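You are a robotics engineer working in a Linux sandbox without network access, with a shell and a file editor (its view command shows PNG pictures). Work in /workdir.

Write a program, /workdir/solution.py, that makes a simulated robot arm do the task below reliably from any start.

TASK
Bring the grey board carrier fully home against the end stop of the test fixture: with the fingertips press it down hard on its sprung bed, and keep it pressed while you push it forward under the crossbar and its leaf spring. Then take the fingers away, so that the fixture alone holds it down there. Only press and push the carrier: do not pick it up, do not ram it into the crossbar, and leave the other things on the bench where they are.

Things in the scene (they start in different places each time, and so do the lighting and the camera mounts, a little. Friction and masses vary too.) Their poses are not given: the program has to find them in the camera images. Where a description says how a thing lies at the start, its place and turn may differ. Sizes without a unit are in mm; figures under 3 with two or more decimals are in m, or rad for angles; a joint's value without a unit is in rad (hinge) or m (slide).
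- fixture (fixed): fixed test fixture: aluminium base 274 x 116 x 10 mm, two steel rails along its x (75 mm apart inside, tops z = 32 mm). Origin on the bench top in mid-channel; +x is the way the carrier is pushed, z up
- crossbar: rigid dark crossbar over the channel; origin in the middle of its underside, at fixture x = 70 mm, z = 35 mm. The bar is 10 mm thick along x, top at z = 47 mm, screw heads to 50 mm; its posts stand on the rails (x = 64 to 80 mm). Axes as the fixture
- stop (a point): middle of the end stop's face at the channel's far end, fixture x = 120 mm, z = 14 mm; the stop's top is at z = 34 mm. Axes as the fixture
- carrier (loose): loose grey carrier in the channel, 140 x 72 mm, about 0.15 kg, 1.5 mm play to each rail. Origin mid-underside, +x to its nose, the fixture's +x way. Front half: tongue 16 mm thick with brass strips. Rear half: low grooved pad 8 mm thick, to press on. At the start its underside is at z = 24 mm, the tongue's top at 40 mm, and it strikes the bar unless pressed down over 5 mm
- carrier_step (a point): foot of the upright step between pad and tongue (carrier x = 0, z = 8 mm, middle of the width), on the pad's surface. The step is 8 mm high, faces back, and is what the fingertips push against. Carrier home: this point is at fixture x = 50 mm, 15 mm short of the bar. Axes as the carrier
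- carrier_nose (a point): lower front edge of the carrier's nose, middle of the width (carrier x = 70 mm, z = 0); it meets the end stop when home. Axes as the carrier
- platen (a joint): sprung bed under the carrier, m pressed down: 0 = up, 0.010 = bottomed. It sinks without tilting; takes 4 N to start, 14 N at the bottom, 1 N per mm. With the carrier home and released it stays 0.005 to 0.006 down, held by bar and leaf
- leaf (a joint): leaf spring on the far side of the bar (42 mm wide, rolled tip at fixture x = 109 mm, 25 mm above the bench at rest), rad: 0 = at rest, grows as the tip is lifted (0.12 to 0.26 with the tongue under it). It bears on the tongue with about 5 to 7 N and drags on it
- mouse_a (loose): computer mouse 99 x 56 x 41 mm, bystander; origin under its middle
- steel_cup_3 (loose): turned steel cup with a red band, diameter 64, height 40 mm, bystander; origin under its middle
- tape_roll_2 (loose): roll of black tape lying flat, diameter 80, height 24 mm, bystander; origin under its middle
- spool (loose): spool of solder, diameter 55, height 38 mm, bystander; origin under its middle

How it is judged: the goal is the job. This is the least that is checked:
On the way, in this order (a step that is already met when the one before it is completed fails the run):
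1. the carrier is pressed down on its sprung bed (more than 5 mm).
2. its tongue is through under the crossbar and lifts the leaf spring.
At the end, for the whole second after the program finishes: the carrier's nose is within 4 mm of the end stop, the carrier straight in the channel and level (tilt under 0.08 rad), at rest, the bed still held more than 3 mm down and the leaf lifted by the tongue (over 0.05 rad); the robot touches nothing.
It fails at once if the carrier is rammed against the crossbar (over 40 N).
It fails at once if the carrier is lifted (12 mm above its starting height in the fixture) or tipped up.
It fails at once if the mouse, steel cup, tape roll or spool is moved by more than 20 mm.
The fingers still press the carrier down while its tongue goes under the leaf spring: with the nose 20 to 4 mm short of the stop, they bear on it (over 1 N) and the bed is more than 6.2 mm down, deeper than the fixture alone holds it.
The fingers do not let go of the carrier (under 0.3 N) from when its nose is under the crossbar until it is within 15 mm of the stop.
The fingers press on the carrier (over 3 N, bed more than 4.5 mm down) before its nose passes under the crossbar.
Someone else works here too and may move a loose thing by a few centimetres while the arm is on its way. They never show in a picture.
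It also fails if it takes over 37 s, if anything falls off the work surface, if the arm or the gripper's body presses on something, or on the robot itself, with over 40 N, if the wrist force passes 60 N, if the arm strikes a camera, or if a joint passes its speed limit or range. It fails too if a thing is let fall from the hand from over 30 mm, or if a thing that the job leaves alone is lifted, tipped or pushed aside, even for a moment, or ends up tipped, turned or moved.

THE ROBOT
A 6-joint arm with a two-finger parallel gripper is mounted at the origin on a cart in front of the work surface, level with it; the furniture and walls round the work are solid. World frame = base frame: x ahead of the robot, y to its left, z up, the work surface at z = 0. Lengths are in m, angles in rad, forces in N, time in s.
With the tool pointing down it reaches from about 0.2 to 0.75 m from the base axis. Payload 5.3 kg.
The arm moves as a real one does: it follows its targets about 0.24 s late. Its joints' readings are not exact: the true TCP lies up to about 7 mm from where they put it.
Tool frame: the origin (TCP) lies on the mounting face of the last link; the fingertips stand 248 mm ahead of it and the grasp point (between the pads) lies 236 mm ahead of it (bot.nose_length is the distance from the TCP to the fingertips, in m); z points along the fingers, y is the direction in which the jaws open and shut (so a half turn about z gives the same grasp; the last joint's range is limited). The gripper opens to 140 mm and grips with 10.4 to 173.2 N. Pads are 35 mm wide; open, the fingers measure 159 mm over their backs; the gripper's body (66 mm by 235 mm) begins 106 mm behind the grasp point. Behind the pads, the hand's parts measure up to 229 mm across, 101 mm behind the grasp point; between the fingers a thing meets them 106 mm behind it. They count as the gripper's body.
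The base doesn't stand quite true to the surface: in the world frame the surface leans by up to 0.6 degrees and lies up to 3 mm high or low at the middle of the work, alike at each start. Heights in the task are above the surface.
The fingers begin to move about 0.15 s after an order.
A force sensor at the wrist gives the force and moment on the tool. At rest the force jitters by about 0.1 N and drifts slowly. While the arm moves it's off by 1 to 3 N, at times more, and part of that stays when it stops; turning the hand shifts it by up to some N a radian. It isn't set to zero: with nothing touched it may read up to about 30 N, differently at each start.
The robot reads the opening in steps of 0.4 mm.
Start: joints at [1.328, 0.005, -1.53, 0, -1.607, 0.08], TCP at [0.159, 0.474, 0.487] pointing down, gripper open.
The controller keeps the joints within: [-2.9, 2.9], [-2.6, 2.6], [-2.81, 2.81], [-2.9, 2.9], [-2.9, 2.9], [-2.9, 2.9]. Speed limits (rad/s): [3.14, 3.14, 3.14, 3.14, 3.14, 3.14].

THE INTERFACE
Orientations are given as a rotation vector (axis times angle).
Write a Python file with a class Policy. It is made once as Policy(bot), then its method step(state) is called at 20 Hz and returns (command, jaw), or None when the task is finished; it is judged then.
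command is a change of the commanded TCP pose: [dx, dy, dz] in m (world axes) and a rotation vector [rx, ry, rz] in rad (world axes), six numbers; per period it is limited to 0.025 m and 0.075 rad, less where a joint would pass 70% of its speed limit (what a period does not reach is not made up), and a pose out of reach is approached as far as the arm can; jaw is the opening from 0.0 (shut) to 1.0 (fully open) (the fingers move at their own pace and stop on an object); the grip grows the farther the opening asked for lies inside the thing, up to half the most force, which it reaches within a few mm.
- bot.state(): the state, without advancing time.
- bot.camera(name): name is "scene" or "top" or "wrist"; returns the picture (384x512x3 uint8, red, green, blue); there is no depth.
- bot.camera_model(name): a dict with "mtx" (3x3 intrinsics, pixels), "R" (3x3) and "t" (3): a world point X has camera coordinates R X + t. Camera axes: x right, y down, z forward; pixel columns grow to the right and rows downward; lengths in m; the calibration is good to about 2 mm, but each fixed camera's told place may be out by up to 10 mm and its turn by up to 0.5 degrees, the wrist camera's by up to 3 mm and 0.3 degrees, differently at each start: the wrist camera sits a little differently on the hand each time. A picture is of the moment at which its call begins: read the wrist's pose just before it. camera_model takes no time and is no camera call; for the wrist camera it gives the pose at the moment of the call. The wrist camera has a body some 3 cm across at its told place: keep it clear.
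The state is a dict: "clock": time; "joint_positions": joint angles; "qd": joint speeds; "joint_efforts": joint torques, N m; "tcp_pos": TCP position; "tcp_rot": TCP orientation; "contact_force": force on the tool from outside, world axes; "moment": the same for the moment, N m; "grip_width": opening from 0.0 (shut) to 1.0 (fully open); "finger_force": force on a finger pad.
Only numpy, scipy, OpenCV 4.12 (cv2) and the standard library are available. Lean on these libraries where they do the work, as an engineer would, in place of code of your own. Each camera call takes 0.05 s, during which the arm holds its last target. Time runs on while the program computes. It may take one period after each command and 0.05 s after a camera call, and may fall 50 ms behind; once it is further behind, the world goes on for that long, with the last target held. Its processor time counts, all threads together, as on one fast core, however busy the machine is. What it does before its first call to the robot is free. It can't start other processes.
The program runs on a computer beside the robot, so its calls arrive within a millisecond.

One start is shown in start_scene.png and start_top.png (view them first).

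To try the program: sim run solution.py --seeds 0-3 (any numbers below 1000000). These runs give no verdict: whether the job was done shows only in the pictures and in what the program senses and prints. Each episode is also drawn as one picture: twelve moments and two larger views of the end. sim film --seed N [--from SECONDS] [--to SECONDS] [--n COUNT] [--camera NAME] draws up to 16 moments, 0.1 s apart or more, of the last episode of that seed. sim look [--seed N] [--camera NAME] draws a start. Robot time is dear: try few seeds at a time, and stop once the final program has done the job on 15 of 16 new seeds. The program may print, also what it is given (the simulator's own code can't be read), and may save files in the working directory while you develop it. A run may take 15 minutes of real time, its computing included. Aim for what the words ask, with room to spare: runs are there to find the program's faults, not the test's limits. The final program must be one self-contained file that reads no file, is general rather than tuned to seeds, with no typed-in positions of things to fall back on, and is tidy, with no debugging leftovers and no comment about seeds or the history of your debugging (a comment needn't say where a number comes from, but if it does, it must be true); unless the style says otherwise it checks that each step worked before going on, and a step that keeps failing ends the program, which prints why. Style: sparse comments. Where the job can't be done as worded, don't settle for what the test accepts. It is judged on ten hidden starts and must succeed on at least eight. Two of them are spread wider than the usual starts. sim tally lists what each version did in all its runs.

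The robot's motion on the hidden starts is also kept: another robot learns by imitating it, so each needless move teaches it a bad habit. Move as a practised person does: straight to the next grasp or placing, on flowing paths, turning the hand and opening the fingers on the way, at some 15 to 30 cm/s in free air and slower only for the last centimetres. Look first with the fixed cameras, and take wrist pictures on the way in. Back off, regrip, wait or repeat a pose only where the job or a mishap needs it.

View /workdir/start_scene.png

View /workdir/start_top.png

```bash
cd /workdir; ls -la; sim --help; python3 -V; nproc
```

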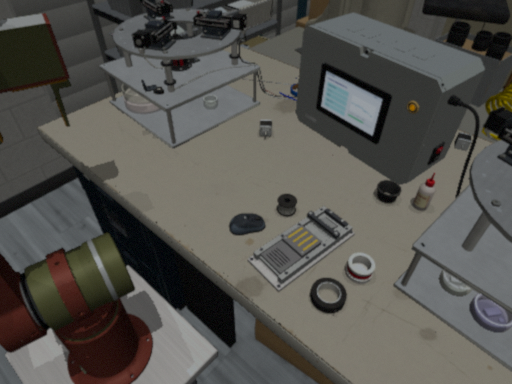

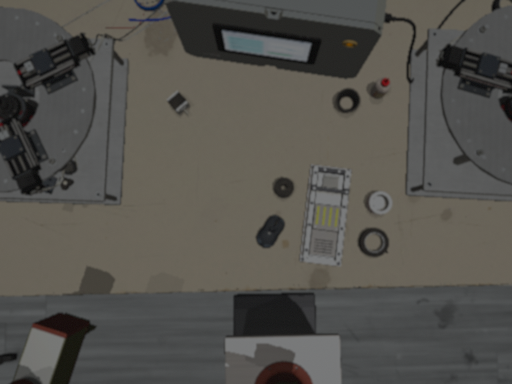

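```text
total 504
drwxr-xr-x  3 agent agent   4096 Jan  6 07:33 .
drwxr-xr-x 23 root  root    4096 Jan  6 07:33 ..
drwxr-xr-x  2 agent agent   4096 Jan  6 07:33 pics
-rw-r--r--  1 agent agent 291241 Jan  1  1970 start_scene.png
-rw-r--r--  1 agent agent 205785 Jan  1  1970 start_top.png
usage: sim [-h] {run,look,film,tally} ...

positional arguments:
  {run,look,film,tally}

options:
  -h, --help            show this help message and exit
Python 3.13.15
4
```

```bash
cd /workdir; for c in run look film tally; do sim $c --help; done; for s in 0 1 2 3 4 5; do sim look --seed $s --camera top; done; ls pics
```

```text
usage: sim run [-h] [--seeds SEEDS] [--film] program

positional arguments:
  program

options:
  -h, --help     show this help message and exit
  --seeds SEEDS
  --film
usage: sim look [-h] [--seed SEED] [--camera CAMERA]

options:
  -h, --help       show this help message and exit
  --seed SEED
  --camera CAMERA
usage: sim film [-h] [--seed SEED] [--from START] [--to STOP] [--n N]
                [--camera CAMERA]

options:
  -h, --help       show this help message and exit
  --seed SEED
  --from START
  --to STOP
  --n N
  --camera CAMERA
usage: sim tally [-h] [program]

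positional arguments:
  program

options:
  -h, --help  show this help message and exit
picture: /workdir/pics/look_1.png
picture: /workdir/pics/look_2.png
picture: /workdir/pics/look_3.png
picture: /workdir/pics/look_4.png
picture: /workdir/pics/look_5.png
picture: /workdir/pics/look_6.png
look_1.png
look_2.png
look_3.png
look_4.png
look_5.png
look_6.png
```

```bash
cd /workdir; python3 -c "
import cv2,numpy as np
im=[cv2.imread(f'pics/look_{i}.png') for i in range(1,7)]
print(im[0].shape)
cv2.imwrite('m.png',np.vstack([np.hstack(im[:3]),np.hstack(im[3:])]))
a=cv2.imread('start_top.png')[150:280,270:400];b=cv2.imread('start_scene.png')[180:310,240:370]
cv2.imwrite('z.png',cv2.resize(np.hstack([a,b]),None,fx=6,fy=6,interpolation=cv2.INTER_CUBIC))
"
```

View /workdir/m.png

View /workdir/z.png

```text
(384, 512, 3)
```

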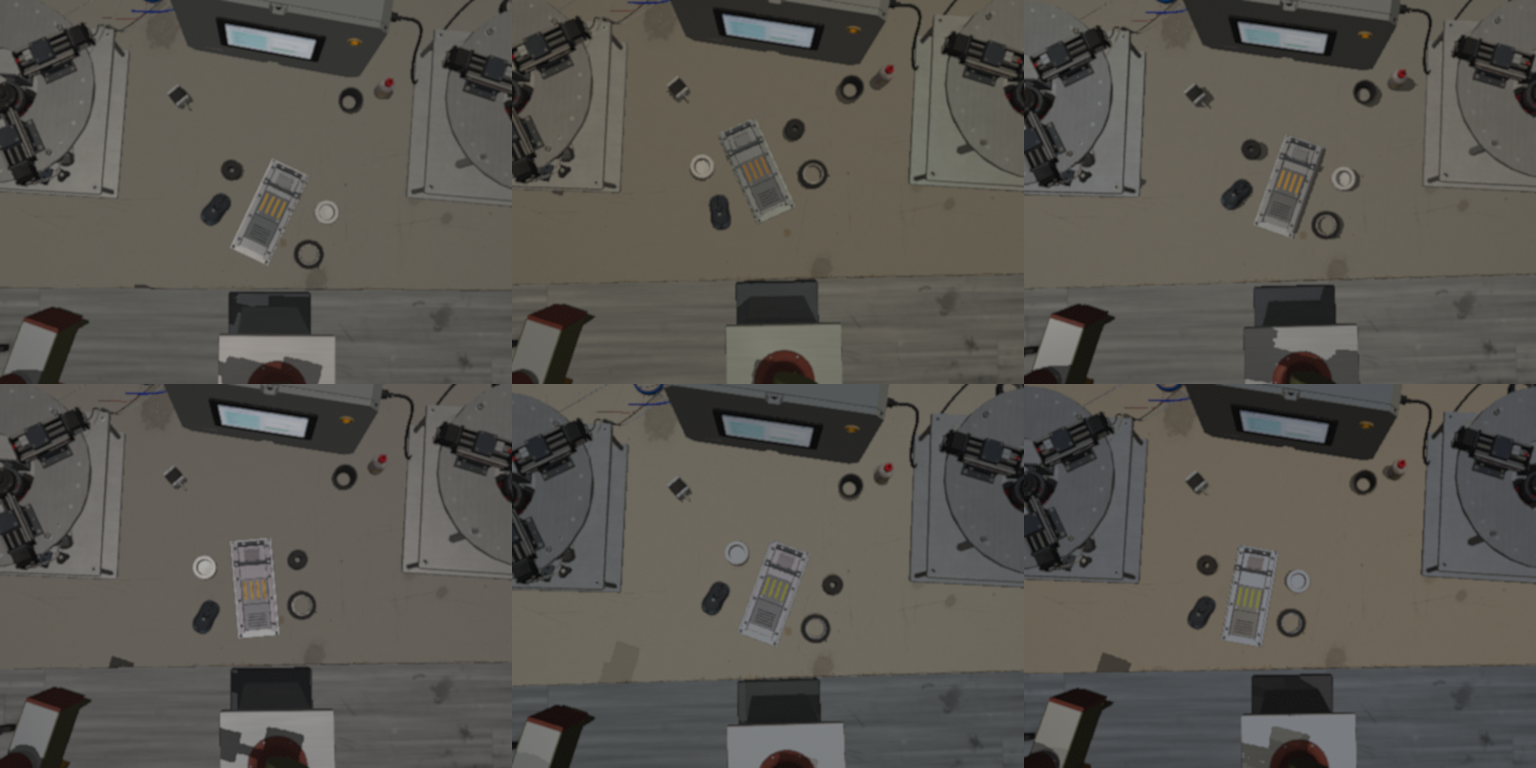

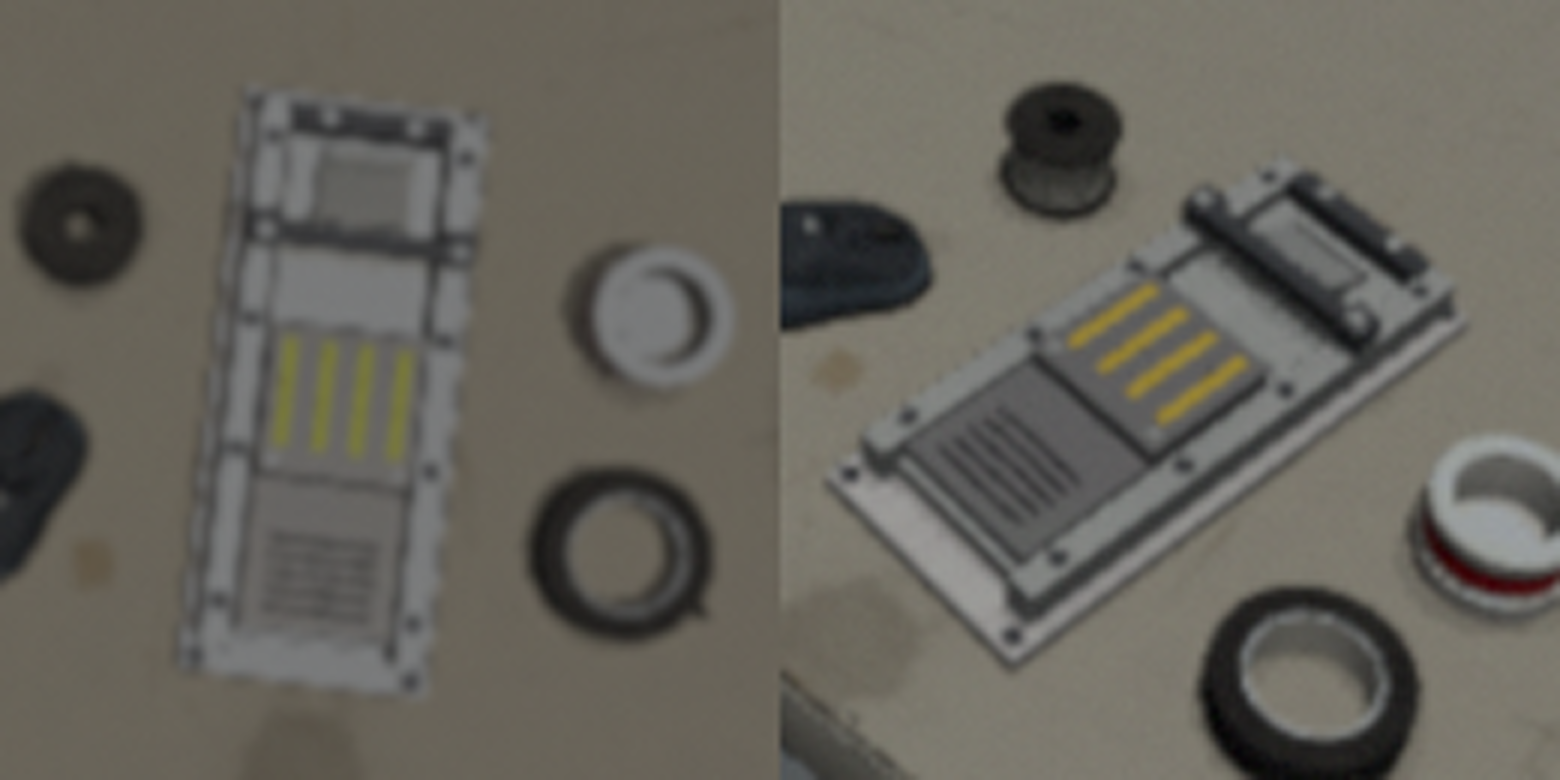

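```bash
cd /workdir; mkdir -p d; cat > probe0.py <<'E'
import numpy as np, cv2, pickle
np.set_printoptions(precision=4,suppress=True)
from scipy.spatial.transform import Rotation as Rot
class Policy:
    def __init__(s,bot):
        s.bot=bot
        print(bot.state(), bot.nose_length, [a for a in dir(bot) if a[0]!='_'])
        D={}
        for n in ('top','scene','wrist'):
            m=bot.camera_model(n); print(n,m, -np.array(m['R']).T@m['t'])
            im=bot.camera(n); D[n]=(m,im)
            cv2.imwrite(f'd/p0_{n}.png',im[...,::-1])
        st=bot.state(); R=Rot.from_rotvec(st['tcp_rot']).as_matrix(); print(R)
        print('cam in tool',R.T@(-np.array(m['R']).T@m['t']-st['tcp_pos']), R.T@np.array(m['R']).T)
        pickle.dump(D,open('d/p0.pkl','wb'))
    def step(s,st): return None
E
sim run probe0.py --seeds 0
```

```text
seed 0: ran (1.45 s)
  peaks (forces smoothed over 0.04 s; joint_speed as a share of its limit): {'wrist_N': 0.04, 'joint_speed': 0.0}
  printed:
    {'clock': 0.0, 'joint_positions': array([ 1.3282,  0.0056, -1.5302,  0.0002, -1.6067,  0.0802]), 'qd': array([ 0.0002, -0.0002, -0.0015, -0.0001,  0.0007, -0.0002]), 'joint_efforts': array([ -0.06  , -32.5827,  34.3923,  -2.2195,   0.0493,   0.0022]), 'tcp_pos': array([0.1586, 0.4742, 0.486 ]), 'tcp_rot': array([ 2.5491,  1.8353, -0.0013]), 'contact_force': array([  3.1588,   5.995 , -10.0367]), 'moment': array([ 0.1472, -0.1866, -0.0639]), 'finger_force': 0.0, 'grip_width': 0.9991304347826087} 0.248 ['IKError', 'camera', 'camera_model', 'nose_length', 'state']
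    top {'mtx': array([[491.3822,   0.    , 257.7648],
           [  0.    , 491.3822, 196.9384],
           [  0.    ,   0.    ,   1.    ]]), 'R': array([[-0.0002, -1.    ,  0.0032],
           [-0.998 , -0.    , -0.0625],
           [ 0.0625, -0.0032, -0.998 ]]), 't': array([0.0549, 0.5341, 1.3404])} [0.4492 0.0593 1.3709]
    scene {'mtx': array([[373.6747,   0.    , 254.8308],
           [  0.    , 373.6747, 196.0842],
           [  0.    ,   0.    ,   1.    ]]), 'R': array([[ 0.6497, -0.7597, -0.0282],
           [-0.5347, -0.4303, -0.7273],
           [ 0.5404,  0.4876, -0.6857]]), 't': array([-0.3072,  0.3205,  0.7487])} [-0.0336 -0.4606  0.7378]
    wrist {'mtx': array([[273.9917,   0.    , 254.6833],
           [  0.    , 273.9917, 189.8632],
           [  0.    ,   0.    ,   1.    ]]), 'R': array([[ 0.9482, -0.3175, -0.0001],
           [-0.3046, -0.9098,  0.2818],
           [-0.0895, -0.2672, -0.9595]]), 't': array([0.0072, 0.4415, 0.5948])} [0.1809 0.5629 0.4463]
    [[ 0.3172  0.9484 -0.0004]
     [ 0.9484 -0.3172 -0.0009]
     [-0.001  -0.0001 -1.    ]]
    cam in tool [ 0.0913 -0.0069  0.0396] [[-0.0003 -0.9598 -0.2808]
     [ 1.     -0.0003 -0.0001]
     [-0.     -0.2808  0.9598]]
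1 run
```

View /workdir/d/p0_wrist.png

```bash
cd /workdir; ls pics
```

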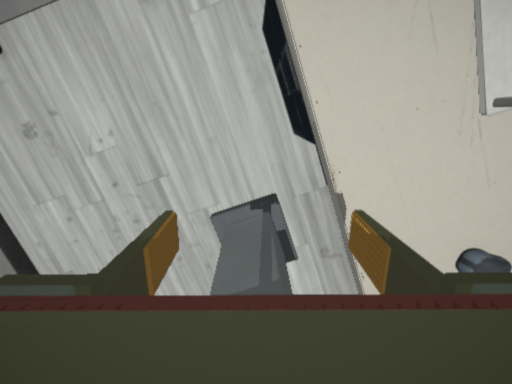

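```text
look_1.png
look_2.png
look_3.png
look_4.png
look_5.png
look_6.png
```

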